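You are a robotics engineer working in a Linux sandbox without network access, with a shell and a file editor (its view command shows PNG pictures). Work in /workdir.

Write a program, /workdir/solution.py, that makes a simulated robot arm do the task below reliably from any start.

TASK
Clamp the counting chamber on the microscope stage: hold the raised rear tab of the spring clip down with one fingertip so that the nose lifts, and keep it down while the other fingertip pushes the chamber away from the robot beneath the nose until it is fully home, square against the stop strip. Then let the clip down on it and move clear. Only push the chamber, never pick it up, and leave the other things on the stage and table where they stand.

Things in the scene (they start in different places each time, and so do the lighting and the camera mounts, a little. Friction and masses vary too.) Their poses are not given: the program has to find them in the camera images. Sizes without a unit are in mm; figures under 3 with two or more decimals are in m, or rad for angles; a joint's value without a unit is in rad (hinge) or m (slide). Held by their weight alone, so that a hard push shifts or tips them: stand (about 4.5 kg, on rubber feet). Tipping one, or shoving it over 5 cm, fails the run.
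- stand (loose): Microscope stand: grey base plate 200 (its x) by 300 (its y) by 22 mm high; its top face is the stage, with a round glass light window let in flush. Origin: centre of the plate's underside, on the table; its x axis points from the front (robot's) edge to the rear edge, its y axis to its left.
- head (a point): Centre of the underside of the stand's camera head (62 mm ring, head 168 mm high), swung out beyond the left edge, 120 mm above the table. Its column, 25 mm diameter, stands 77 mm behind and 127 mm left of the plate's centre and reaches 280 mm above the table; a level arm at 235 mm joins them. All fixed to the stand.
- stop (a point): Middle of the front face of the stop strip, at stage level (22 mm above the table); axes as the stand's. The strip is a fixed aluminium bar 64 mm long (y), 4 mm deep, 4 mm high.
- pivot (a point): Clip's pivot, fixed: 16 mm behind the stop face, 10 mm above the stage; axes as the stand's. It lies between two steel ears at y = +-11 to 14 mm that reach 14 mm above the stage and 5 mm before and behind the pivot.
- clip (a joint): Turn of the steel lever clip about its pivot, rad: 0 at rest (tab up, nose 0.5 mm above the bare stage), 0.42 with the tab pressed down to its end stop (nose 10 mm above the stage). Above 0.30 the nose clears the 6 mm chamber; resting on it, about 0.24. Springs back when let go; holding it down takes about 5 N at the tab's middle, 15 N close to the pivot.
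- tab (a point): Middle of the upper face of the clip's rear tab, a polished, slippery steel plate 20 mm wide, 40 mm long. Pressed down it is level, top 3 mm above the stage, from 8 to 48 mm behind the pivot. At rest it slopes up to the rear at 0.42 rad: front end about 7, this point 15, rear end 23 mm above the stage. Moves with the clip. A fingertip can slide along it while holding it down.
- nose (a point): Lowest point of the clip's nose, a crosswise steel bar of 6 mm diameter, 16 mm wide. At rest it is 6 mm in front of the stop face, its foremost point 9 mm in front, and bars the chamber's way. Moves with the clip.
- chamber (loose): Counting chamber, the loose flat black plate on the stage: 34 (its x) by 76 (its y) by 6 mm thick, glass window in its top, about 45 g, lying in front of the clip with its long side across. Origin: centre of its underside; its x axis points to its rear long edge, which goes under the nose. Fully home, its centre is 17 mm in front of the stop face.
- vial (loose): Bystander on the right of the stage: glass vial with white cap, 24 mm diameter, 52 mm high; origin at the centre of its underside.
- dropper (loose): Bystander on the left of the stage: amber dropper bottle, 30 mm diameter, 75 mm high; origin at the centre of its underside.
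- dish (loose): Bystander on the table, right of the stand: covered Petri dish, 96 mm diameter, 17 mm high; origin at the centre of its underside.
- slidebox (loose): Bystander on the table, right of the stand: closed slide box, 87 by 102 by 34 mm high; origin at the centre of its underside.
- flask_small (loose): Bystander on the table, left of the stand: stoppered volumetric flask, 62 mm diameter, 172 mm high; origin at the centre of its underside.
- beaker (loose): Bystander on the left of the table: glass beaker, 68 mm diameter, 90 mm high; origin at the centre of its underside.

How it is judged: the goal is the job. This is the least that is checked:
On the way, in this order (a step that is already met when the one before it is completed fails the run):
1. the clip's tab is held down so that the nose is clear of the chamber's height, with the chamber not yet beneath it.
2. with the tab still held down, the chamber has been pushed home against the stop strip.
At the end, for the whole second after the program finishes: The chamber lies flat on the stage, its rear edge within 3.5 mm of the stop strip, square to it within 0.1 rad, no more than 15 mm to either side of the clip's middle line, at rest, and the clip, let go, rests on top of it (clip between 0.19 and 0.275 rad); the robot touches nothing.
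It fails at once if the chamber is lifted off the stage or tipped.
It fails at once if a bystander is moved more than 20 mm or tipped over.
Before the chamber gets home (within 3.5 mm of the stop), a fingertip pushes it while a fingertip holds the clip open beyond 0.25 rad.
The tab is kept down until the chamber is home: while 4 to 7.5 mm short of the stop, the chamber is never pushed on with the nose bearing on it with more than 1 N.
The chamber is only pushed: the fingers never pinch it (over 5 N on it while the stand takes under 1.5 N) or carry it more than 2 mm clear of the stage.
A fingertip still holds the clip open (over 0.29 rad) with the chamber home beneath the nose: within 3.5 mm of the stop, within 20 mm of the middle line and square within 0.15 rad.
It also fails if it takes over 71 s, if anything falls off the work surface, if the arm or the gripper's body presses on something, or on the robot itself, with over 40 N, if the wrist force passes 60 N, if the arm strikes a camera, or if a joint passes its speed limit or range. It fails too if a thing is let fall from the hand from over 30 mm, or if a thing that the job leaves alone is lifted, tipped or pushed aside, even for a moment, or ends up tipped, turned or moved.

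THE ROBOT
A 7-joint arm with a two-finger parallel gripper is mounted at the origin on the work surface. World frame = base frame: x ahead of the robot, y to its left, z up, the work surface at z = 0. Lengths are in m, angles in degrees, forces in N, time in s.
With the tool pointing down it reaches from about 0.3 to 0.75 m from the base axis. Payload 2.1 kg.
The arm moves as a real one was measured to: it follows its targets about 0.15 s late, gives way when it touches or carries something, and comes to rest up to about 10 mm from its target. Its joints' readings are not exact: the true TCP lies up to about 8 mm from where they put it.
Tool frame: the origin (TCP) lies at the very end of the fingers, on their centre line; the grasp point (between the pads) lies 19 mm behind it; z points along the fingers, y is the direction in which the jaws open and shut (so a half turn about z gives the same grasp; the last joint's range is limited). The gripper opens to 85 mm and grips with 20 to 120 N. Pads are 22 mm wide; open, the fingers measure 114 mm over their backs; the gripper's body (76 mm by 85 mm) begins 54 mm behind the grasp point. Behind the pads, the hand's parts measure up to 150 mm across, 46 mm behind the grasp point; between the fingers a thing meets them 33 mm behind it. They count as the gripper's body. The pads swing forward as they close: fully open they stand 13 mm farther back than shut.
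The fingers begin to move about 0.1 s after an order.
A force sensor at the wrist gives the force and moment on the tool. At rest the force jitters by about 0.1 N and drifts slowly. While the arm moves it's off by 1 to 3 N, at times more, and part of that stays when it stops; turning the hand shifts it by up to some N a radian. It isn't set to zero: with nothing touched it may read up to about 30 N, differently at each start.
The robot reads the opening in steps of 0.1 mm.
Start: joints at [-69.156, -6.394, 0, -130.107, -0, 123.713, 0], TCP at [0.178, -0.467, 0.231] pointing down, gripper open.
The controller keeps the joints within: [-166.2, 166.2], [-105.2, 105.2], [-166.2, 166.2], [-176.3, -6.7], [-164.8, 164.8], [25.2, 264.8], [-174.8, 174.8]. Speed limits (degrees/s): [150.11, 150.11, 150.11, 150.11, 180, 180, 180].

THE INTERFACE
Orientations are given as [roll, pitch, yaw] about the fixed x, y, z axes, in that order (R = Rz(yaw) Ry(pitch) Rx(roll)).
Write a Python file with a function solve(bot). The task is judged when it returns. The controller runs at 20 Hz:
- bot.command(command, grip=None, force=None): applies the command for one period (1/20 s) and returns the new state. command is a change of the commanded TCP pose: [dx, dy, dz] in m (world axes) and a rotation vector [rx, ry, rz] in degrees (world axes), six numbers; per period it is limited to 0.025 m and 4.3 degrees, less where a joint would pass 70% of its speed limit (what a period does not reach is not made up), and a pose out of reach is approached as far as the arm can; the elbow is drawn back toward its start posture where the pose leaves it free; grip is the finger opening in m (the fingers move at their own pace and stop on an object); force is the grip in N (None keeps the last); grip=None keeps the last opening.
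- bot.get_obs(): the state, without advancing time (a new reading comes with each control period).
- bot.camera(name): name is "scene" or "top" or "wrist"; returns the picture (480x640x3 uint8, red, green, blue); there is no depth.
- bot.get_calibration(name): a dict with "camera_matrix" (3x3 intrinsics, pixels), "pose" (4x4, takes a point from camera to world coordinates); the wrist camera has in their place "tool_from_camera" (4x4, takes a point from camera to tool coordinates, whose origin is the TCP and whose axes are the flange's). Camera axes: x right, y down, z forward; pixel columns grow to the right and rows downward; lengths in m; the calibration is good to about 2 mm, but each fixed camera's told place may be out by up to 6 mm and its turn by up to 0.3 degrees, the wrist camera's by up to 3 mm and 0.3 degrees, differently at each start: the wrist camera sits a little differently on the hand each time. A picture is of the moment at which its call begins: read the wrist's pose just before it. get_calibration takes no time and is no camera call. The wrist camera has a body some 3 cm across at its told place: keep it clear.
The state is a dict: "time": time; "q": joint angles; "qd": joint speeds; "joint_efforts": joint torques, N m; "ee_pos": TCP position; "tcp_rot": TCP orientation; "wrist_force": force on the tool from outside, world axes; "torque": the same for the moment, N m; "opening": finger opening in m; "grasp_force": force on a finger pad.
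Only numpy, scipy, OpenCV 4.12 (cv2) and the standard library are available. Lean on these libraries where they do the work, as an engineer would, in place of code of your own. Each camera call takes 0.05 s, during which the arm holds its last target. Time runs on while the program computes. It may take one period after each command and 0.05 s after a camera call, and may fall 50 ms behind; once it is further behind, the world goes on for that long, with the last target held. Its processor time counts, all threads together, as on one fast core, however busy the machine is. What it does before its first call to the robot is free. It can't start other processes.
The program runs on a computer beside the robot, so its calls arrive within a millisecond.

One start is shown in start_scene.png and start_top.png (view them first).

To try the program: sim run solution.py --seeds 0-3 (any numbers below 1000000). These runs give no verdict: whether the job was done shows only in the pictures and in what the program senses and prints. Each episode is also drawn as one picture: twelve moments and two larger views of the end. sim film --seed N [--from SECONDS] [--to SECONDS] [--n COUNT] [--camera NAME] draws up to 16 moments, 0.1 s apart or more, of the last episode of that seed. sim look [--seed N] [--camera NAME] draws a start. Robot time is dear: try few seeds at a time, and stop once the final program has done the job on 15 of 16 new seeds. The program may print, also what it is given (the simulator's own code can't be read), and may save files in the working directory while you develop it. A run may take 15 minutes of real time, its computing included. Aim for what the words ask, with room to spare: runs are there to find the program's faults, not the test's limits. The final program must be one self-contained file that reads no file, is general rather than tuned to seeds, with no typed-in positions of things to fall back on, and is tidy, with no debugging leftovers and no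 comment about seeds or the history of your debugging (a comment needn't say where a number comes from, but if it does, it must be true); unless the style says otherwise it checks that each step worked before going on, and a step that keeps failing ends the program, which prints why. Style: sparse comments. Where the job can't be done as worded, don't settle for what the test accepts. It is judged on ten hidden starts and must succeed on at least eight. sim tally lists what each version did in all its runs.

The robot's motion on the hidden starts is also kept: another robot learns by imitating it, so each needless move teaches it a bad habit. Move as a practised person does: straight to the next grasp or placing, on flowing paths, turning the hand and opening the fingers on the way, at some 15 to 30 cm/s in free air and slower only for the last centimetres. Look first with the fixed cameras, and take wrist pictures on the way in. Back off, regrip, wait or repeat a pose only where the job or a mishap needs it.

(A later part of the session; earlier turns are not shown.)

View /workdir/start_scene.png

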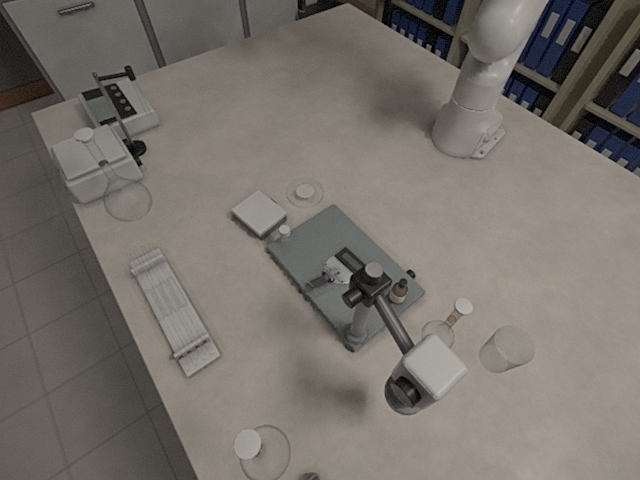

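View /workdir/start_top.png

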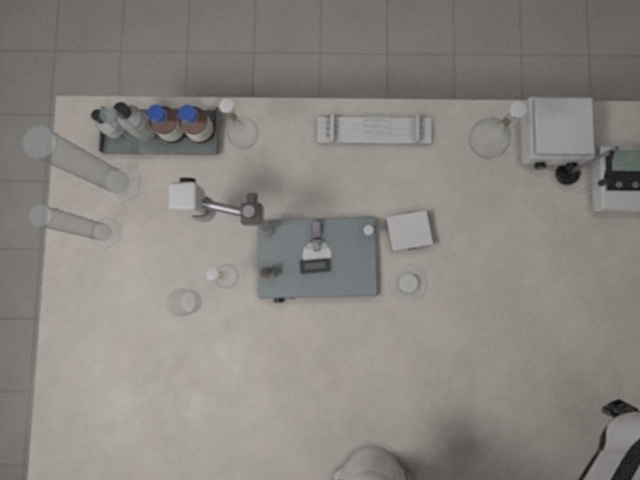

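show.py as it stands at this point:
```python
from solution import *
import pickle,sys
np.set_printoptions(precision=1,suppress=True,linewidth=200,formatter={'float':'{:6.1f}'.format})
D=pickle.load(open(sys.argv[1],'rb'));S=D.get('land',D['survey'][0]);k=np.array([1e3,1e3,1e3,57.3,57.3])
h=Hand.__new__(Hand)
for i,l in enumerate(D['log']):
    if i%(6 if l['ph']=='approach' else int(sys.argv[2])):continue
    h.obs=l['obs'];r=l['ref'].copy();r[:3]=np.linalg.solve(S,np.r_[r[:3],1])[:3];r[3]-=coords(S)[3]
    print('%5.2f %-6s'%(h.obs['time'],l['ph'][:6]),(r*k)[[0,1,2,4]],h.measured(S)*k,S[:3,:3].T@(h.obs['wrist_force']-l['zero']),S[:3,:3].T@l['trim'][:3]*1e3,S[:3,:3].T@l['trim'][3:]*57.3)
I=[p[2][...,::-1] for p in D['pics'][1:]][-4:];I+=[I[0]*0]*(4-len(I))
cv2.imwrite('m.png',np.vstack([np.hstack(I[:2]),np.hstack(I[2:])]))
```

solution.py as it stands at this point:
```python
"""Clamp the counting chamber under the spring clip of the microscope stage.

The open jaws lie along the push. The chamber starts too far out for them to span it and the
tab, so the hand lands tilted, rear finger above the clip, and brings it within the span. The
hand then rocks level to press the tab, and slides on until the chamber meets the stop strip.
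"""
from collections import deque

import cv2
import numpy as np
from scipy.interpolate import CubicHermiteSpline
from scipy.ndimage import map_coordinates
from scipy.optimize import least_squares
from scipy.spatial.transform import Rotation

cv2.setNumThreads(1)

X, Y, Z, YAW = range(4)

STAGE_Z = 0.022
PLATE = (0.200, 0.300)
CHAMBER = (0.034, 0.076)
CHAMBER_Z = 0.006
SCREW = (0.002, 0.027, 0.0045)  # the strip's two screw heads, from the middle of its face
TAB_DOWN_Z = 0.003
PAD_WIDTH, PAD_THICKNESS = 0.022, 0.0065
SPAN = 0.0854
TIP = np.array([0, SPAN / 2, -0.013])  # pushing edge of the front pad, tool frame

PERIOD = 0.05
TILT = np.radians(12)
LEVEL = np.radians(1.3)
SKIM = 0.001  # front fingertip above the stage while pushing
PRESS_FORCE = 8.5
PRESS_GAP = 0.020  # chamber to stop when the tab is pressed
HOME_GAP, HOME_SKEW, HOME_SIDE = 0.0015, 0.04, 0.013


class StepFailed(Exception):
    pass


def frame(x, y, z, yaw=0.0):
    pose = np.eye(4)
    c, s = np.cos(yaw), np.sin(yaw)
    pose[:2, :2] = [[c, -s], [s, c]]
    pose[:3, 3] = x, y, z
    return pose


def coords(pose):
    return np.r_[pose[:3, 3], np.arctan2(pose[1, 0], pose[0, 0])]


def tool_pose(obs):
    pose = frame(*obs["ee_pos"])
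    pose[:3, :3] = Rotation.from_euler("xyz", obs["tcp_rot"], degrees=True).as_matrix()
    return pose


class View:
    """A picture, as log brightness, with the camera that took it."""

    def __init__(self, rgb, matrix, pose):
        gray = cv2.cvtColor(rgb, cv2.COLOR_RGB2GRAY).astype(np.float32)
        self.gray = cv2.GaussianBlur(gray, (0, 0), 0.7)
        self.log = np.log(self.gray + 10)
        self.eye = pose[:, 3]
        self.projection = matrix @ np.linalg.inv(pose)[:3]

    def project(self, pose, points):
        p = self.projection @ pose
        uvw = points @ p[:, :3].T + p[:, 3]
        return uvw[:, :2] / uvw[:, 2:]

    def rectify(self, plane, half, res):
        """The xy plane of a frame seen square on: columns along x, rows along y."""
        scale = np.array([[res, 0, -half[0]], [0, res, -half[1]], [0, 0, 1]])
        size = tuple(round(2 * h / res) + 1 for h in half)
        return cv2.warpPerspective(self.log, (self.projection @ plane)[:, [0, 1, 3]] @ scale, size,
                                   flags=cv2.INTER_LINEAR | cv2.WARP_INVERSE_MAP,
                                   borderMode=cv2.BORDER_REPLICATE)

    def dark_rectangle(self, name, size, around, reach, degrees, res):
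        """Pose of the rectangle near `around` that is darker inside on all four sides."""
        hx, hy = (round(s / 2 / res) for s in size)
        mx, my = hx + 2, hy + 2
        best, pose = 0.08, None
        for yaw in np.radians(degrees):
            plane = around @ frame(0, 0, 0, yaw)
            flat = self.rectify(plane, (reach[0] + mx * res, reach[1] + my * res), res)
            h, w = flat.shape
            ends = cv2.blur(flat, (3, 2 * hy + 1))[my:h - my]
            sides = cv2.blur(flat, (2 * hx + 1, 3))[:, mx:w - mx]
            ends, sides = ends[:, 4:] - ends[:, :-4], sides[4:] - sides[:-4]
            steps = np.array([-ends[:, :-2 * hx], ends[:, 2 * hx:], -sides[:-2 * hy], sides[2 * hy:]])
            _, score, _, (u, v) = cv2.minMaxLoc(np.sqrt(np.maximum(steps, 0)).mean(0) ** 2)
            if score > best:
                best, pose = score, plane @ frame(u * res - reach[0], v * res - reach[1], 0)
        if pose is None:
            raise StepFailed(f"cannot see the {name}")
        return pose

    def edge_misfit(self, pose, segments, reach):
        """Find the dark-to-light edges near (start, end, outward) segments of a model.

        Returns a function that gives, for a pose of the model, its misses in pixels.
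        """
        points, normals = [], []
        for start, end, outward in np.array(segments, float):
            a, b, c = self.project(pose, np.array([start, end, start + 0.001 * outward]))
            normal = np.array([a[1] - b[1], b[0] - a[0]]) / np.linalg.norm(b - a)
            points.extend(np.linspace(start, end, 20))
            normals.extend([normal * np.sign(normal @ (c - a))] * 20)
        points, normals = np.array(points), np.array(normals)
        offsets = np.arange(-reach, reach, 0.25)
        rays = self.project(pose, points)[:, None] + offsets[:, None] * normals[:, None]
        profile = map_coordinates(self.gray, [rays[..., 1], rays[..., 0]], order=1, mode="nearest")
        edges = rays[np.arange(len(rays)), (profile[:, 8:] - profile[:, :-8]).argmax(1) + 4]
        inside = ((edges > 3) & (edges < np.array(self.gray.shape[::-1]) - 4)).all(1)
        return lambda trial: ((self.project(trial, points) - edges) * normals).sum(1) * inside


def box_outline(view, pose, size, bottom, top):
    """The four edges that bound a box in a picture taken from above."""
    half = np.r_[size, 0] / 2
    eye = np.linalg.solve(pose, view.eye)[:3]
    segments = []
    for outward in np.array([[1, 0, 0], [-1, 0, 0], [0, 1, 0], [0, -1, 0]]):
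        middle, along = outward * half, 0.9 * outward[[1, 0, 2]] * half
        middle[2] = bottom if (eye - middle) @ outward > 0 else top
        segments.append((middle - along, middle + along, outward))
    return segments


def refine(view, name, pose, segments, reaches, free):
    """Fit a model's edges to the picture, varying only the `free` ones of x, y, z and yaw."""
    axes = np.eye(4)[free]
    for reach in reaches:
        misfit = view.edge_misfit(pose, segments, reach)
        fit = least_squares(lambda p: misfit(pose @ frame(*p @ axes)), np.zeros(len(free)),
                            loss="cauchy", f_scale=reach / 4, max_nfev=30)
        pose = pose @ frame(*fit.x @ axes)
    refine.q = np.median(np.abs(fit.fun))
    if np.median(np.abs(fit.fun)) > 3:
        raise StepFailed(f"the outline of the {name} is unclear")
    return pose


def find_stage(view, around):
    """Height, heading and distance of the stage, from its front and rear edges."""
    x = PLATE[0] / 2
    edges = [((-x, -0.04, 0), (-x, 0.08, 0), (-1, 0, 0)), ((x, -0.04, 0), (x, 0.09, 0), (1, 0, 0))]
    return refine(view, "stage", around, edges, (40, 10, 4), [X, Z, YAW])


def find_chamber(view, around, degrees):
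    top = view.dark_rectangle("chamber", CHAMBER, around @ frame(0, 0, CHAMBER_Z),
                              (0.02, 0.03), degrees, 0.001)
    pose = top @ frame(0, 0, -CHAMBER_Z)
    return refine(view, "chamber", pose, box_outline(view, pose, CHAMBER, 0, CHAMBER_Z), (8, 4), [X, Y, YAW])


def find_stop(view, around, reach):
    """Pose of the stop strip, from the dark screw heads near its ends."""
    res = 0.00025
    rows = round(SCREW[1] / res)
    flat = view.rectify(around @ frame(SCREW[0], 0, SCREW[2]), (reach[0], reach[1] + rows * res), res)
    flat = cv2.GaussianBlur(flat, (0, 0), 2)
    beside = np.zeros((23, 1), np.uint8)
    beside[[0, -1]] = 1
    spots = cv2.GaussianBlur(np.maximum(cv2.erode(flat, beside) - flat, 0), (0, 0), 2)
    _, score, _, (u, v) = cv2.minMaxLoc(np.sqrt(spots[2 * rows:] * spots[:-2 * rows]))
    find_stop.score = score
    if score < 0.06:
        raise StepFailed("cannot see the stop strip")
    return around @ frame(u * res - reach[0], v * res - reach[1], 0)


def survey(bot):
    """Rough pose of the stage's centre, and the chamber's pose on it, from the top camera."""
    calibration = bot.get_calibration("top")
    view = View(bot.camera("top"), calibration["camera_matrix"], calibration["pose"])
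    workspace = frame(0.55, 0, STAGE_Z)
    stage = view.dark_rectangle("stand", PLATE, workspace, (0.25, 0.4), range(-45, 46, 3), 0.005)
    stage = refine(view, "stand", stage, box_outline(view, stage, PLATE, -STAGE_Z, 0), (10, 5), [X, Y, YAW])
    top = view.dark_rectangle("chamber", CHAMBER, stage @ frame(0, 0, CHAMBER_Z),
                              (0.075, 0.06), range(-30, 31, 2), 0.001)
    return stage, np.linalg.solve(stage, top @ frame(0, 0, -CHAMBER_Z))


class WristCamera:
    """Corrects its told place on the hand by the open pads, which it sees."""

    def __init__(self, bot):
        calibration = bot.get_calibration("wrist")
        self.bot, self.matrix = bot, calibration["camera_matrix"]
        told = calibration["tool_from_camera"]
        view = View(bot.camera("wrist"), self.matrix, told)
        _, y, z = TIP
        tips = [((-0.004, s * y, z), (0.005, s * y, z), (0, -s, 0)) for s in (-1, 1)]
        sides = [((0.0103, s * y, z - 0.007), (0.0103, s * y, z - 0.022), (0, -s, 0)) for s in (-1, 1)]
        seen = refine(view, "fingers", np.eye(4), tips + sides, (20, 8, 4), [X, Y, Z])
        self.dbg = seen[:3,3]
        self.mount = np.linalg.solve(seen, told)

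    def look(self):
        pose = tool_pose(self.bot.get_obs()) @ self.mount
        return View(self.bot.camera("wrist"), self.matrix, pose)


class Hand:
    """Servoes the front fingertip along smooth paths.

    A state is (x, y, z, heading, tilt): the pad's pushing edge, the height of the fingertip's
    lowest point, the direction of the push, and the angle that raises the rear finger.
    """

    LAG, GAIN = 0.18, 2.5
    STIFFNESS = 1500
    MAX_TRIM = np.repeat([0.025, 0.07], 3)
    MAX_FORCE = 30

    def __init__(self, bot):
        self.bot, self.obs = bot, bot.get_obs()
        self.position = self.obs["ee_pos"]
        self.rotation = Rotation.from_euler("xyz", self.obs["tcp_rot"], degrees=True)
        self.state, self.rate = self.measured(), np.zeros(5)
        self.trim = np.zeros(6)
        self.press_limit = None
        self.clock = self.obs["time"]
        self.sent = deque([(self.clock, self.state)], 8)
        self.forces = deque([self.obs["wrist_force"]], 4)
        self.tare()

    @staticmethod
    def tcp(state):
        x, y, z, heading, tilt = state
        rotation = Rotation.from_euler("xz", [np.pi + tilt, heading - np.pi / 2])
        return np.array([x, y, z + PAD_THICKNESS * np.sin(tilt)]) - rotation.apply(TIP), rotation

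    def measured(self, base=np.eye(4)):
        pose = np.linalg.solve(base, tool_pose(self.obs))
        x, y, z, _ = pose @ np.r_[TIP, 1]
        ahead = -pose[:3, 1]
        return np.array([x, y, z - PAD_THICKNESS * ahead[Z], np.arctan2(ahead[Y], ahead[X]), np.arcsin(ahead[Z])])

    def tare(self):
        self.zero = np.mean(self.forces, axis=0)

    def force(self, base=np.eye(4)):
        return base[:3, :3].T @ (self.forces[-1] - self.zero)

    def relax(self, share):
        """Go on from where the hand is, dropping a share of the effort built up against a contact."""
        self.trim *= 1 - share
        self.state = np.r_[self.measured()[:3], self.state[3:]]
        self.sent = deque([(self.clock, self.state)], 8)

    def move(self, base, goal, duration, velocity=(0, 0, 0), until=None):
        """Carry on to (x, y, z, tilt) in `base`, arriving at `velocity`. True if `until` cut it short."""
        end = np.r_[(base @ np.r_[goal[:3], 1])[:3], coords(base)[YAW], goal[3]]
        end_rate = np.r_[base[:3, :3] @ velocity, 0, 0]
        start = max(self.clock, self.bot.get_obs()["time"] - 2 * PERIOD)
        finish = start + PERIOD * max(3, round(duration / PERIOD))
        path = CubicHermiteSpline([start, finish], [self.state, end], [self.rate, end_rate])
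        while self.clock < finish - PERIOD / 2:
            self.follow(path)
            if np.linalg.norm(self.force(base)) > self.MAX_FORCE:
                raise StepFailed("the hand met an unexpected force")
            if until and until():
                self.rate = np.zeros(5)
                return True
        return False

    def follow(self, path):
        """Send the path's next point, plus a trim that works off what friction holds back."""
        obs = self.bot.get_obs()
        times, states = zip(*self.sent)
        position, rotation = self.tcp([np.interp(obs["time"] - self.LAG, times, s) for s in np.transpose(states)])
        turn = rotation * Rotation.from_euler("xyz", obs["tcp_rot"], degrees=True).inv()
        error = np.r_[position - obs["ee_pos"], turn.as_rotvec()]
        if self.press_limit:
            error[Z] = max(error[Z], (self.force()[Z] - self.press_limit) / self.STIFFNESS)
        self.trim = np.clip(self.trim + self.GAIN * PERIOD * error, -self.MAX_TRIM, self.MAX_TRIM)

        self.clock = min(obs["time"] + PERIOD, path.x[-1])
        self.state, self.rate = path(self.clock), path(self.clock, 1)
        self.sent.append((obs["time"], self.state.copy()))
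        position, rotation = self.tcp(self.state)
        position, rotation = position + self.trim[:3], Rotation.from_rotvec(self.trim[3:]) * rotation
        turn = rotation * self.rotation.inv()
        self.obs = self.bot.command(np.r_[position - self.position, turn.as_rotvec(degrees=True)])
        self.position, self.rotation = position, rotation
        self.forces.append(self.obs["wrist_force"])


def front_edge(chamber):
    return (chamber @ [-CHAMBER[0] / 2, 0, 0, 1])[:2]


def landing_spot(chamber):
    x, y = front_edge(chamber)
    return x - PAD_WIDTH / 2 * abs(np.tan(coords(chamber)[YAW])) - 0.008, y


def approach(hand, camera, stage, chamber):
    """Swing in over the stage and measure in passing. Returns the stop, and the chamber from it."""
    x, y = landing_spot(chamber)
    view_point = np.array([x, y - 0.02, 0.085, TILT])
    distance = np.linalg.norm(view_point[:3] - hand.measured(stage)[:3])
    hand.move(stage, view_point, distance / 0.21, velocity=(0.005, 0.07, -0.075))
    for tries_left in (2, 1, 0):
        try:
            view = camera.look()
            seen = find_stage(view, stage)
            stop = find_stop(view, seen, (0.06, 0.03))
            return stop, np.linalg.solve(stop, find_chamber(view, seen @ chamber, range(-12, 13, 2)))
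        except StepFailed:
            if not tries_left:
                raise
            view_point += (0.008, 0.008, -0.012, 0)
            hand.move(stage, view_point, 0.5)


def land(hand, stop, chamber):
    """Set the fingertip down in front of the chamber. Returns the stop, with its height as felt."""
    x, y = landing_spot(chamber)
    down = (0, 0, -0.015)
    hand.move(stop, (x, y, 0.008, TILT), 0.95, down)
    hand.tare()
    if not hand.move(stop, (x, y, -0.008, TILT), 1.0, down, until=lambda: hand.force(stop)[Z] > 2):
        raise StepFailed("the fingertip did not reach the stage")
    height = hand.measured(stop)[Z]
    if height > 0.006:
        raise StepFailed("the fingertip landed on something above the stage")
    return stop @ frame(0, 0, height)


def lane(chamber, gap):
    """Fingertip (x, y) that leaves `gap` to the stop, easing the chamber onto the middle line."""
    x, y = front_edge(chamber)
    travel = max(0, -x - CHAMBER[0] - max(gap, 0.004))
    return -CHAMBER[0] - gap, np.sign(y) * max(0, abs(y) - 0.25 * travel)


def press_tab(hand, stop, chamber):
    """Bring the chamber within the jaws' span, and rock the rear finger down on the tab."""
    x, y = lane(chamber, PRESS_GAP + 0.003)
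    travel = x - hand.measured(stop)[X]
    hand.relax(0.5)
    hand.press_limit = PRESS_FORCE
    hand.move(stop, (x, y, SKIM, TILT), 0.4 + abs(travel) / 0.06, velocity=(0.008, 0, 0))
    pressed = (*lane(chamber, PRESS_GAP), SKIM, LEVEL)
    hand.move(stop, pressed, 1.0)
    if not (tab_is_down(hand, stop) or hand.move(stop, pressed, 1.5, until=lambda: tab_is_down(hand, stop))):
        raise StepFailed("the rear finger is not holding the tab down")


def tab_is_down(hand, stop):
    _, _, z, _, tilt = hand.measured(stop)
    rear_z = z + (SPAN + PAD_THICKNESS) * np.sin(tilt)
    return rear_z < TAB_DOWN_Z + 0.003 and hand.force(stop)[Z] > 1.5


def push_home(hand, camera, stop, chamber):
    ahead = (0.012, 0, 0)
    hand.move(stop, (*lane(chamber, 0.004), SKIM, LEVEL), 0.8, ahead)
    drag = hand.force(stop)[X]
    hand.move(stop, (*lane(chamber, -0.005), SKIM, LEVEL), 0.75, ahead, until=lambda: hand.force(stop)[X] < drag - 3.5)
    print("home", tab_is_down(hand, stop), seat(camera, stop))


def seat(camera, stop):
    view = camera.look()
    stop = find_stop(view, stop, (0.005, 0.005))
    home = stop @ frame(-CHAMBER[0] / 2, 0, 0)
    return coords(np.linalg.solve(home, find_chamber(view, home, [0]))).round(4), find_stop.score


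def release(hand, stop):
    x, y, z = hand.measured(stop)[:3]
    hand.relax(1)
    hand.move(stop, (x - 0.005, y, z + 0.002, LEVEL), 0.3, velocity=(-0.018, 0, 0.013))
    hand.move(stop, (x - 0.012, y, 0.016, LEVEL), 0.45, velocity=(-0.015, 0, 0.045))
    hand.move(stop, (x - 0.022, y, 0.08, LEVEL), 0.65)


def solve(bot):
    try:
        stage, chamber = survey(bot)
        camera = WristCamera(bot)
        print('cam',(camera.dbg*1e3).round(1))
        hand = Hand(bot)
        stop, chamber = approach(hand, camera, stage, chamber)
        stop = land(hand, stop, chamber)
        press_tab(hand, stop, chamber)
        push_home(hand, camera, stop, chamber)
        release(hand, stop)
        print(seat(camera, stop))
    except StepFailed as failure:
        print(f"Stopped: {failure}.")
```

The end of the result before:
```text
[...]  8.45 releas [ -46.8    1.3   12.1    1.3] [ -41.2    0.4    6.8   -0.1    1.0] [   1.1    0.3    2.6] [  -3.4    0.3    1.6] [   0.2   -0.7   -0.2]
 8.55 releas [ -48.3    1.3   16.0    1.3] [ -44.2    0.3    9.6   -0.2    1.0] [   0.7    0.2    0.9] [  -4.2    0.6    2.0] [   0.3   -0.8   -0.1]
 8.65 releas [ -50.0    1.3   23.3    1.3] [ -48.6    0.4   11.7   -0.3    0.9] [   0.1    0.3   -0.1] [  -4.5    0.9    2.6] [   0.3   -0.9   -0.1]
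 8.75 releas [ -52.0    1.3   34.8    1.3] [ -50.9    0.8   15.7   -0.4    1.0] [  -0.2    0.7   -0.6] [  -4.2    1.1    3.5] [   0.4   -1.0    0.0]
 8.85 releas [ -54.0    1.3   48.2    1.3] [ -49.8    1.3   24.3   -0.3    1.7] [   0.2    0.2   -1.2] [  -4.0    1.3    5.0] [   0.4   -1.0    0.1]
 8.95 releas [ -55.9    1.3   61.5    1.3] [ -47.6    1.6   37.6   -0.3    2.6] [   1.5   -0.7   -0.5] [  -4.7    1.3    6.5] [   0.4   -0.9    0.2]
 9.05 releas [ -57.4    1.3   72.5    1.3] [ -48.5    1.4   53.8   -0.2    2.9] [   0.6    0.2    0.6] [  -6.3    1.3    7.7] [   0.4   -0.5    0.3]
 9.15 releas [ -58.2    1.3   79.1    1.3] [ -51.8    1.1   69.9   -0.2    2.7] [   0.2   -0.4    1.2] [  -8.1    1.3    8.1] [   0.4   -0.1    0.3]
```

```bash
cd /workdir; python3 show.py d/r_43157.pkl 100 >/dev/null
cat > off.py <<'E'
from solution import *
import pickle,glob,time
np.set_printoptions(precision=1,suppress=True,linewidth=200)
class B:
    def __init__(s,f):s.D=pickle.load(open(f,'rb'));s.P=s.D['pics'];s.i=0
    def get_calibration(s,n):return s.D['cal'][n]
    def camera(s,n):s.i+=1;return s.P[s.i-1][2]
    def get_obs(s):return s.P[s.i][1]
E
python3 - <<'E'
from off import *
b=B('d/r_43157.pkl');st,ch=survey(b);w=WristCamera(b);v=w.look()
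x=.1;edges = [((-x, -0.04, 0), (-x, 0.08, 0), (-1, 0, 0)), ((x, -0.04, 0), (x, 0.09, 0), (1, 0, 0))]
print(v.edge_misfit(st,edges,40)(st).reshape(2,-1))
s=find_stage(v,st);print(v.edge_misfit(s,edges,40)(s).reshape(2,-1))
E
```

View /workdir/m.png

```text
[[ -8.   -9.5  -6.7  -7.3  -4.8  -8.   -5.5  -7.8  17.2  -6.5  18.5  18.5  19.2  20.   20.   20.   20.7  16.8  15.8  18. ]
 [-11.2 -12.3 -13.  -12.7 -12.7 -20.7 -21.5 -21.3 -14.  -14.8 -14.5 -15.2 -15.  -15.8 -16.2 -16.  -16.5 -17.  -16.7 -17.2]]
[[  0.8   0.    0.3  -0.3  -4.   -3.7  -8.3  -8.   14.5  13.7  13.   11.5  10.8   9.3   7.8   7.    0.3  -0.3   4.  -10.5]
 [-10.5 -10.3  -9.   -8.   -7.7  -6.5  -6.3 -12.7 -11.5 -10.3  -2.5  -1.2  -0.5   0.    1.5   2.2   3.    4.5   5.5   6.2]]
```

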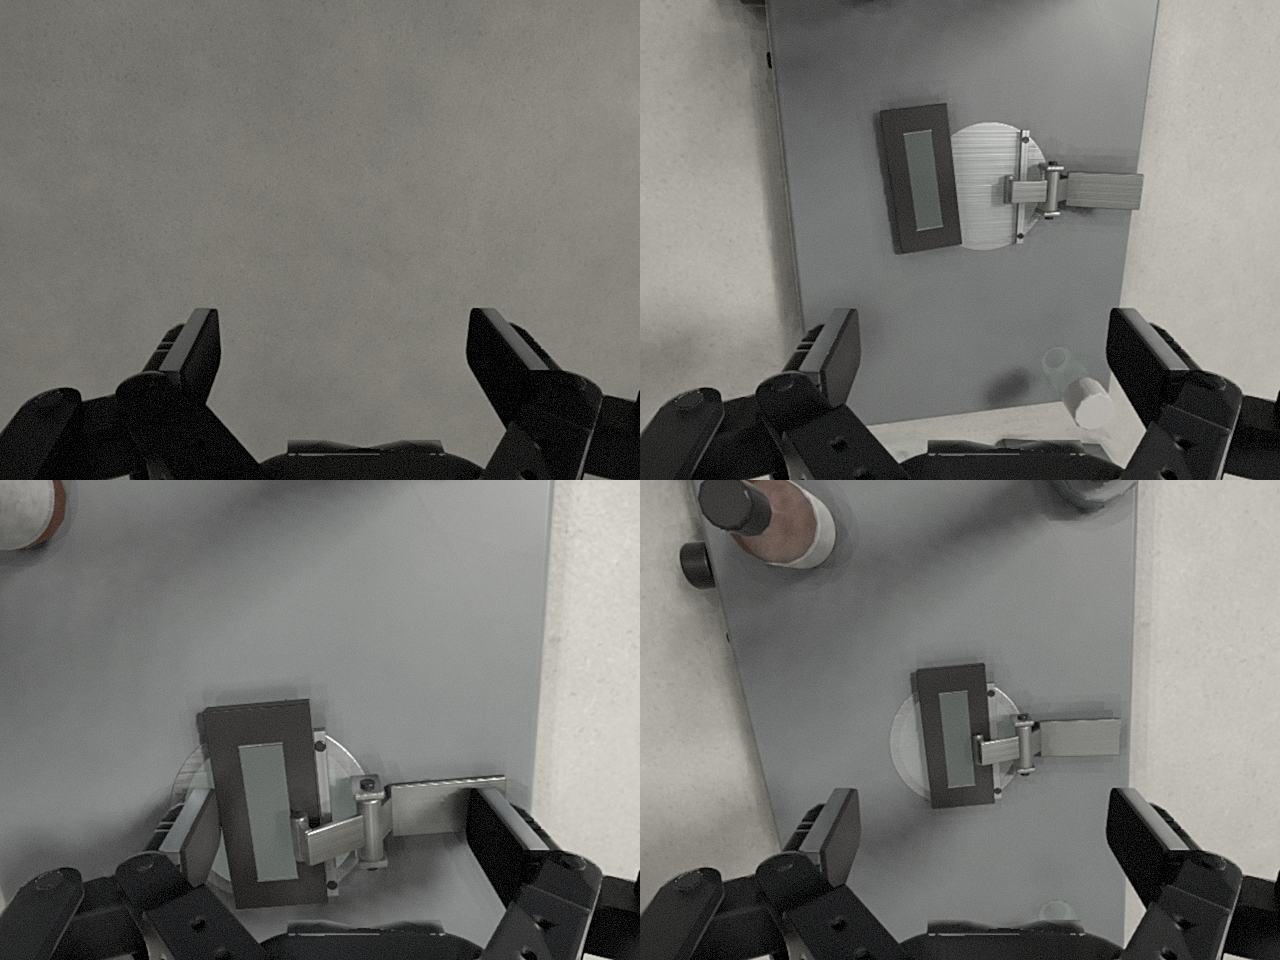

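```bash
cd /workdir; python3 - <<'E'
s=open('solution.py').read()
def rep(a,b):
    global s
    assert a in s,a
    s=s.replace(a,b)
a=s.index('def find_stage');b=s.index('def survey')
s=s[:a]+'''def find_stop(view, around, reach):
    """Pose of the stop strip from its two dark screw heads, whose spacing gives the height."""
    res = 0.00025
    rows, slack = round(2 * SCREW[Y] / res), round(0.006 / res)
    half = np.array([reach[X], reach[Y] + SCREW[Y]])
    plane = around @ frame(SCREW[X], 0, SCREW[Z])
    flat = cv2.GaussianBlur(view.rectify(plane, half, res), (0, 0), 2)
    beside = np.zeros((23, 1), np.uint8)
    beside[[0, -1]] = 1
    spots = cv2.GaussianBlur(np.maximum(cv2.erode(flat, beside) - flat, 0), (0, 0), 3)
    partners = cv2.dilate(spots, np.ones((slack + 1, 2 * slack + 1), np.uint8))
    u, v = cv2.minMaxLoc(spots[:-rows] * partners[rows:])[3]
    window = cv2.rectangle(np.zeros(spots.shape, np.uint8), (u - slack, v + rows - slack // 2),
                           (u + slack, v + rows + slack // 2), 1, cv2.FILLED)
    _, contrast, _, partner = cv2.minMaxLoc(spots, window)
    find_stop.dbg = spots, contrast, spots[v, u], u, v, partner
    if min(contrast, spots[v, u]) < 0.08:
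        raise StepFailed("cannot see the stop strip")
    seen = view.project(plane, np.c_[np.array([(u, v), partner]) * res - half, [0, 0]])
    screws = np.multiply(SCREW, [[1, -1, 1], [1, 1, 1]])
    return frame(*least_squares(lambda p: (view.project(frame(*p), screws) - seen).ravel(), coords(around)).x)


def find_chamber(view, stop, max_gap, degrees):
    """Pose of the chamber in the stop's frame."""
    around = stop @ frame(-(CHAMBER[X] + max_gap) / 2, 0, CHAMBER_Z)
    top = view.dark_rectangle("chamber", CHAMBER, around, (max_gap / 2 + 0.002, 0.03), degrees, 0.001)
    pose = top @ frame(0, 0, -CHAMBER_Z)
    outline = box_outline(view, pose, CHAMBER, 0, CHAMBER_Z)
    return np.linalg.solve(stop, refine(view, "chamber", pose, outline, (8, 4), [X, Y, YAW]))


def is_home(chamber):
    x, _, _, yaw = coords(chamber)
    return -x - CHAMBER[X] / 2 < HOME_GAP and abs(yaw) < HOME_SKEW


'''+s[b:]
s=s[:s.index('def approach')]+'''def approach(hand, stage, chamber):
    """Swing in over the stage, ending on the move, on the way down to the chamber."""
    x, y = landing_spot(chamber)
    goal = np.array([x, y - 0.02, VIEW_HEIGHT, TILT])
    distance = np.linalg.norm(goal[:3] - hand.measured(stage)[:3])
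    hand.move(stage, goal, distance / 0.22, velocity=(0.005, 0.07, -0.075))


def measure(hand, camera, stage):
    """The stop's pose and the chamber's pose from it; a poor picture is retaken from a little aside."""
    for tries_left in (2, 1, 0):
        try:
            view = camera.look()
            stop = find_stop(view, stage, (0.06, 0.025))
            if abs(stop[Z, 3] - STAGE_Z) > 0.015:
                raise StepFailed("the stop strip is not seen at the height of the stage")
            return stop, find_chamber(view, stop, 0.07, range(-24, 25, 2))
        except StepFailed:
            if not tries_left:
                raise
            x, y = hand.measured(stage)[:2]
            hand.move(stage, (x + 0.012, y, VIEW_HEIGHT, TILT), 0.6)


def land(hand, stop, chamber):
    """Set the fingertip down in front of the chamber. Returns the stop, with its height as felt."""
    x, y = landing_spot(chamber)
    down = (0, 0, -0.018)
    hand.move(stop, (x, y, 0.009, TILT), 0.9, down)
    hand.tare()
    if not hand.move(stop, (x, y, -0.012, TILT), 1.15, down, until=lambda: hand.force()[Z] > 2):
        raise StepFailed("the fingertip did not reach the stage")
    height = hand.measured(stop)[Z]
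    if height > 0.008:
        raise StepFailed("the fingertip landed on something above the stage")
    hand.relax(0.5)
    return stop @ frame(0, 0, height)


def lane(chamber, gap):
    """Fingertip (x, y) that leaves `gap` to the stop, easing the chamber onto the middle line."""
    x, y = front_edge(chamber)
    travel = max(0, -x - CHAMBER[X] - max(gap, 0.004))
    return -CHAMBER[X] - gap, np.sign(y) * max(0, abs(y) - 0.25 * travel)


def tab_is_down(hand, stop):
    _, _, z, _, tilt = hand.measured(stop)
    rear_z = z + (SPAN + PAD_THICKNESS) * np.sin(tilt)
    return rear_z < TAB_DOWN_Z + 0.0035 and hand.force()[Z] > 1.5


def press_tab(hand, stop, chamber):
    """Bring the chamber within the jaws' span, and rock the rear finger down on the tab."""
    hand.press_limit = PRESS_FORCE
    gap = -hand.measured(stop)[X] - CHAMBER[X]
    rock_gap = PRESS_GAP + 0.003
    if gap > rock_gap:
        hand.move(stop, (*lane(chamber, rock_gap), SKIM_Z, TILT), 0.4 + (gap - rock_gap) / 0.06, (0.008, 0, 0))
    pressed = (*lane(chamber, min(gap, PRESS_GAP)), PRESS_Z, LEVEL)
    hand.move(stop, pressed, 1.0)
    if not hand.move(stop, pressed, 1.5, until=lambda: tab_is_down(hand, stop)):
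        raise StepFailed("the rear finger is not holding the tab down")
    if hand.measured(stop)[X] < pressed[X] - 0.006:
        raise StepFailed("the chamber does not slide")


def push_home(hand, camera, stop, chamber):
    """Slide along the tab until the stop resists, and see that the chamber lies against it."""
    creep = (0.012, 0, 0)
    hand.move(stop, (*lane(chamber, 0.004), PRESS_Z, LEVEL), 0.8, creep)
    for overtravel, resistance in ((0.005, 7), (0.009, 11)):
        if not tab_is_down(hand, stop):
            raise StepFailed("the rear finger lost the tab")
        hand.move(stop, (*lane(chamber, -overtravel), PRESS_Z, LEVEL), 0.75, creep,
                  until=lambda: hand.force(stop)[X] < -resistance)
        view = camera.look()
        if is_home(find_chamber(view, find_stop(view, stop, (0.008, 0.008)), 0.024, [0])):
            return
    raise StepFailed("the chamber does not go home")


def release(hand, stop):
    """Draw back off the chamber while letting the tab up gently, and rise clear."""
    x, y, z = hand.measured(stop)[:3]
    tilt = hand.state[-1]
    hand.press_limit = None
    hand.relax(1)
    hand.move(stop, (x - 0.005, y, z + 0.002, tilt), 0.25, (-0.018, 0, 0.015))
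    hand.move(stop, (x - 0.012, y, z + 0.013, tilt), 0.45, (-0.015, 0, 0.045))
    hand.move(stop, (x - 0.022, y, VIEW_HEIGHT, tilt), 0.65)


def clamp_chamber(bot):
    stage, chamber = survey(bot)
    camera = WristCamera(bot)
    hand = Hand(bot)
    approach(hand, stage, chamber)
    stop, chamber = measure(hand, camera, stage)
    for _ in range(ATTEMPTS):
        try:
            stop = land(hand, stop, chamber)
            press_tab(hand, stop, chamber)
            push_home(hand, camera, stop, chamber)
        except StepFailed as failure:
            print(f"Backing off: {failure}.")
        release(hand, stop)
        stop, chamber = measure(hand, camera, stage)
        if is_home(chamber):
            if abs(chamber[Y, 3]) > HOME_SIDE:
                raise StepFailed("the chamber is clamped too far to one side")
            return
    raise StepFailed(f"the chamber is not home after {ATTEMPTS} attempts")


def solve(bot):
    try:
        clamp_chamber(bot)
        print("The chamber is home under the clip.")
    except StepFailed as failure:
        print(f"Stopped: {failure}.")
'''
rep("SKIM = 0.001  # front fingertip above the stage while pushing\n","VIEW_HEIGHT = 0.08\nSKIM_Z = 0.001\nPRESS_Z = -0.001  # aims low because the arm gives way to the clip's spring\n")
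rep("0.04, 0.013","0.04, 0.015\nATTEMPTS = 3")
rep("        self.state = np.r_[self.measured()[:3], self.state[3:]]","        self.state, self.rate = np.r_[self.measured()[:3], self.state[3:]], np.zeros(5)")
rep("        self.dbg = seen[:3,3]\n","")
rep("CHAMBER[0]","CHAMBER[X]")
open('solution.py','w').write(s)
E
cat > t6.py <<'E'
from off import *
import sys
def info():
    sp,a,b,u,v,p=find_stop.dbg;sp=sp.copy();r=[]
    for q in((u,v),p):
        t=cv2.circle(sp.copy(),q,14,0,-1);r.append((t[:-216]*cv2.dilate(t,np.ones((25,49),np.uint8))[216:]).max()**.5)
    return '(%.2f %.2f | %.2f q%.1f)'%(a,b,max(r),refine.q)
for f in sys.argv[1:] or glob.glob('d/r_*'):
    b=B(f);st,ch=survey(b);q=refine.q;w=WristCamera(b);print(f,'q %.1f %.1f'%(q,refine.q))
    while b.i<len(b.P):
        ph=b.P[b.i][3];t=time.time();v=w.look()
        if ph=='push_home':s=find_stop(v,b.D['land'],(.008,.008));c=find_chamber(v,s,.024,[0])
        else:s=find_stop(v,st,(.06,.025));c=find_chamber(v,s,.07,range(-24,25,2))
        print('  ',ph,coords(np.linalg.solve(b.D['land'],s))*1e3,coords(c)*1e3,info(),'%.3f'%(time.time()-t))
E
python3 t6.py
```

```text
d/r_76868.pkl q 1.0 0.2
   approach [-1.4  0.7  0.9  3.2] [-40.7  -0.8   0.  -45.5] (0.71 0.63 | 0.26 q0.7) 0.015
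   push_home [-2.4  1.5  0.6 13.8] [-17.   -0.9   0.  -11.2] (0.56 0.58 | 0.33 q0.6) 0.007
   release [-2.1  0.6  1.4 -1.2] [-17.1   1.5   0.   -2.1] (0.73 0.65 | 0.38 q0.7) 0.012
d/r_43157.pkl q 1.2 0.2
   approach [ 2.8 -0.6  0.8 95.3] [-53.6   6.6   0.  109.4] (0.53 0.70 | 0.20 q0.5) 0.015
   push_home [ 2.  -0.1 -0.1 83.5] [-16.8   4.4   0.    5.1] (0.54 0.55 | 0.18 q0.6) 0.006
   release [ 2.5 -0.7  0.5 86.3] [-16.9   4.2   0.    2.2] (0.59 0.56 | 0.20 q0.5) 0.013
d/r_59011.pkl q 0.6 0.2
   approach [-1.1  0.9  0.8  5. ] [ -58.8   -1.9    0.  -162.8] (0.64 0.70 | 0.19 q0.5) 0.013
   push_home [-2.   1.5  0.6 -0. ] [-16.8   0.4   0.   -5.2] (0.62 0.62 | 0.27 q0.5) 0.007
   release [-1.3 -0.3  0.1  0.4] [-17.    1.2   0.   -3.9] (0.64 0.67 | 0.24 q0.3) 0.013
d/r_3381.pkl q 1.2 0.2
   approach [-1.5  3.4  1.3 -2.3] [ -46.9    2.8    0.  -158.3] (0.62 0.63 | 0.21 q0.7) 0.015
   push_home [-1.8  3.5  0.6  0. ] [-17.    8.3   0.   -2.1] (0.57 0.52 | 0.17 q0.6) 0.006
   release [-1.9  1.9  1.6  2.2] [-16.9   8.4   0.   -0.1] (0.64 0.57 | 0.22 q0.8) 0.014
```

```bash
cd /workdir; sed -i 's/(x, y, 0.009, TILT), 0.9/(x, y, 0.005, TILT), 0.95/; s/(x, y, -0.012, TILT), 1.15/(x, y, -0.013, TILT), 1.0/; s/height > 0.008/height > 0.0035/' solution.py
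cat > wrap.txt <<'E'

import pickle as _pk
_D=dict(log=[],pics=[],ms=[])
def _w(name):
    f=globals()[name]
    def g(*a,**k):
        _D['phase']=name; r=f(*a,**k); _D[name]=r
        if name=='measure':_D['ms'].append(r)
        return r
    globals()[name]=g
for _n in ('survey','approach','measure','land','press_tab','push_home','release'): _w(_n)
_f=Hand.follow
def _follow(self,path):
    _f(self,path); _D['log'].append(dict(ph=_D['phase'],obs=self.obs,ref=self.state.copy(),trim=self.trim.copy(),zero=self.zero))
Hand.follow=_follow
_solve=solve
def solve(bot):
    class B:
        def __getattr__(s,n): return getattr(bot,n)
        def camera(s,n):
            o=bot.get_obs();im=bot.camera(n);_D['pics'].append((n,o,im,_D.get('phase')));return im
    _D['cal']={n:bot.get_calibration(n) for n in('top','wrist')}
    try: _solve(B())
    finally:
        name='d/r_%d.pkl'%(int(_D['pics'][0][2].sum())%100000)
        print(name);_pk.dump(_D,open(name,'wb'))
E
cat > summ.py <<'E'
from off import *
import sys
T=[]
for f in sys.argv[1:]:
    D=B(f).D;print(f,len(D['pics']),'pics')
    T+=[p[2][100:440,170:530,::-1] for p in (D['pics'][2],*D['pics'][-2:])]
    if 'land' not in D: continue
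    S=D['land'];h=Hand.__new__(Hand);M=[];F=[]
    for l in D['log']: h.obs=l['obs'];M.append(h.measured(S));F.append(S[:3,:3].T@(h.obs['wrist_force']-l['zero']))
    M=np.array(M);F=np.array(F);ph=np.array([l['ph'] for l in D['log']]);M[:,:3]*=1e3;rz=M[:,2]+92*np.sin(M[:,4]);gap=-M[:,0]-34
    a,b=ph=='press_tab',ph=='push_home';c=b&(gap<12)
    print('  start',coords(D['ms'][0][1])[[0,1,3]]*1e3,'end',coords(D['ms'][-1][1])[[0,1,3]]*1e3,'stop/top',coords(np.linalg.solve(D['survey'][0],S))*1e3,'dz %.1f'%((S-D['ms'][0][0])[2,3]*1e3),'stand moved',coords(np.linalg.solve(D['ms'][0][0],D['ms'][-1][0]))[[0,1,3]]*1e3)
    print('  front z max tilted %.1f rock %.1f push %.1f | rear over ears min %.1f | gap at tab down %.1f | under nose: rear z max %.1f fz %.1f..%.1f |y| %.1f | end gap %.1f fx %.1f'%(M[a&(M[:,4]>.17),2].max(),M[a,2].max(),M[b,2].max(),rz[(ph!='release')&(gap>27)].min(),gap[a&(rz<7)][0],rz[c].max(),F[c,2].min(),F[c,2].max(),abs(M[b,1]).max(),gap[b][-1],F[b,0].min()))
T+=[T[0]*0]*(-len(T)%6)
cv2.imwrite('m.png',cv2.resize(np.vstack([np.hstack(T[i:i+6]) for i in range(0,len(T),6)]),None,fx=.8,fy=.8,interpolation=cv2.INTER_AREA))
E
cat solution.py wrap.txt > dev.py; sim run dev.py --seeds 10-15 | tee out | grep -v drawn; python3 summ.py $(grep -o 'd/r_.*pkl' out); python3 t6.py $(grep -o 'd/r_.*pkl' out)
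```

View /workdir/m.png

```text
seed 10: ran (10.05 s)
  peaks (forces smoothed over 0.04 s; joint_speed as a share of its limit): {'wrist_N': 12.46, 'joint_speed': 0.34}
  printed:
    The chamber is home under the clip.
    d/r_11164.pkl
seed 11: ran (10.2 s)
  peaks (forces smoothed over 0.04 s; joint_speed as a share of its limit): {'wrist_N': 12.63, 'joint_speed': 0.42}
  printed:
    The chamber is home under the clip.
    d/r_47510.pkl
seed 12: ran (10.85 s)
  peaks (forces smoothed over 0.04 s; joint_speed as a share of its limit): {'wrist_N': 12.14, 'joint_speed': 0.44}
  printed:
    The chamber is home under the clip.
    d/r_3090.pkl
seed 13: ran (10.95 s)
  peaks (forces smoothed over 0.04 s; joint_speed as a share of its limit): {'wrist_N': 12.97, 'joint_speed': 0.4}
  printed:
    The chamber is home under the clip.
    d/r_11886.pkl
seed 14: ran (10.25 s)
  peaks (forces smoothed over 0.04 s; joint_speed as a share of its limit): {'wrist_N': 11.63, 'joint_speed': 0.21}
  printed:
    The chamber is home under the clip.
    d/r_53309.pkl
seed 15: ran (10.35 s)
  peaks (forces smoothed over 0.04 s; joint_speed as a share of its limit): {'wrist_N': 12.34, 'joint_speed': 0.45}
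  printed:
    The chamber is home under the clip.
    d/r_98245.pkl
6 run
d/r_11164.pkl 5 pics
  start [-48.9  -5.8 121.3] end [-16.8   1.2   9.1] stop/top [22.2  1.2  4.4  0. ] dz -0.6 stand moved [ -0.8   0.2 -13.5]
  front z max tilted 3.1 rock 3.1 push 3.3 | rear over ears min 19.3 | gap at tab down 20.9 | under nose: rear z max 4.4 fz 7.5..9.9 |y| 6.7 | end gap 0.5 fx -7.5
d/r_47510.pkl 5 pics
  start [ -56.7    8.8 -137.8] end [-17.1   4.5  -7. ] stop/top [35.5  3.7  3.7 -9.1] dz -0.3 stand moved [-0.9 -0.9  0.1]
  front z max tilted 3.3 rock 3.3 push 3.3 | rear over ears min 19.3 | gap at tab down 19.1 | under nose: rear z max 4.4 fz 7.2..10.0 |y| 6.3 | end gap 1.1 fx -7.4
d/r_3090.pkl 5 pics
  start [ -54.1   -3.6 -138.5] end [-17.    0.8   4.3] stop/top [ 33.5 -12.4   3.8 -18.2] dz -0.2 stand moved [-0.4 -0.1 -4.5]
  front z max tilted 3.3 rock 3.3 push 3.6 | rear over ears min 19.8 | gap at tab down 19.1 | under nose: rear z max 4.6 fz 7.9..9.3 |y| 2.6 | end gap 0.4 fx -7.3
d/r_11886.pkl 5 pics
  start [ -58.5    7.1 -176.7] end [-16.9   6.2  -1.4] stop/top [ 26.6   8.3   4.2 -22.6] dz -0.8 stand moved [-0.7 -0.2 -0. ]
  front z max tilted 3.0 rock 3.0 push 3.6 | rear over ears min 19.6 | gap at tab down 19.7 | under nose: rear z max 4.6 fz 7.9..10.5 |y| 4.9 | end gap 0.9 fx -7.8
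d/r_53309.pkl 5 pics
  start [-46.    1.3  71.1] end [-16.9  -2.   -2.3] stop/top [28.9 -8.8  4.4  9. ] dz -1.5 stand moved [ 0.2  0.1 -4.5]
  front z max tilted 3.6 rock 3.6 push 3.0 | rear over ears min 18.9 | gap at tab down 20.4 | under nose: rear z max 4.0 fz 6.5..10.0 |y| 1.3 | end gap -0.9 fx -6.6
d/r_98245.pkl 5 pics
  start [-47.6  -4.4 -58.2] end [-16.7  -1.8 -10.8] stop/top [34.2 -1.1  4.2 -9.1] dz 1.2 stand moved [-1.9 -1.   4.7]
  front z max tilted 3.5 rock 3.5 push 3.4 | rear over ears min 19.3 | gap at tab down 18.4 | under nose: rear z max 4.4 fz 7.7..9.7 |y| 3.5 | end gap 0.9 fx -7.3
d/r_11164.pkl q 1.2 0.2
   measure [ 0.  -0.   0.6 -0. ] [-48.9  -5.8   0.  121.3] (0.53 0.53 | 0.20 q0.3) 0.015
   push_home [ -0.3   1.    0.6 -18.4] [-17.2   1.    0.   13.7] (0.41 0.48 | 0.33 q0.6) 0.006
   measure [ -0.8   0.2   1.3 -13.5] [-16.8   1.2   0.    9.1] (0.45 0.49 | 0.23 q0.5) 0.013
d/r_47510.pkl q 0.9 0.2
   measure [-0.  -0.   0.3  0. ] [ -56.7    8.8    0.  -137.8] (0.34 0.24 | 0.19 q0.6) 0.015
   push_home [-0.8 -0.5  0.  -0. ] [-17.5   3.1   0.   -3.3] (0.52 0.46 | 0.27 q0.5) 0.006
   measure [-0.9 -0.9  2.8  0.1] [-17.1   4.5   0.   -7. ] (0.49 0.48 | 0.20 q0.8) 0.013
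d/r_3090.pkl q 1.5 0.2
   measure [-0.  -0.   0.2  0. ] [ -54.1   -3.6    0.  -138.5] (0.56 0.56 | 0.21 q0.6) 0.015
   push_home [-1.1  0.5  0.  -4.6] [-16.4   6.    0.    2.3] (0.44 0.47 | 0.29 q0.7) 0.006
   measure [-0.4 -0.1 -0.  -4.5] [-17.    0.8   0.    4.3] (0.52 0.57 | 0.19 q0.2) 0.014
d/r_11886.pkl q 1.0 0.2
   measure [-0.   0.   0.8 -0. ] [ -58.5    7.1    0.  -176.7] (0.47 0.55 | 0.15 q0.5) 0.013
   push_home [-1.3  0.2  0.6  0. ] [-16.7   5.9   0.   -1.7] (0.47 0.53 | 0.14 q0.4) 0.006
   measure [-0.7 -0.2  0.5 -0. ] [-16.9   6.2   0.   -1.4] (0.50 0.52 | 0.18 q0.4) 0.014
d/r_53309.pkl q 1.7 0.2
   measure [-0.   0.   1.5  0. ] [-46.    1.3   0.   71.1] (0.43 0.40 | 0.17 q0.6) 0.014
   push_home [ 0.8  1.2  0.6 -4.6] [-16.9  -2.1   0.   -8.7] (0.40 0.36 | 0.16 q0.5) 0.007
   measure [ 0.2  0.1  1.2 -4.5] [-16.9  -2.    0.   -2.3] (0.47 0.48 | 0.18 q0.4) 0.014
d/r_98245.pkl q 1.1 0.2
   measure [ 0.  -0.  -1.2 -0. ] [-47.6  -4.4   0.  -58.2] (0.31 0.18 | 0.13 q0.4) 0.015
   push_home [-1.4 -0.3  0.6  4.6] [-16.6  -2.8   0.   -9.5] (0.51 0.44 | 0.15 q0.5) 0.007
   measure [-1.9 -1.   3.2  4.7] [-16.7  -1.8   0.  -10.8] (0.53 0.40 | 0.16 q1.0) 0.015
```

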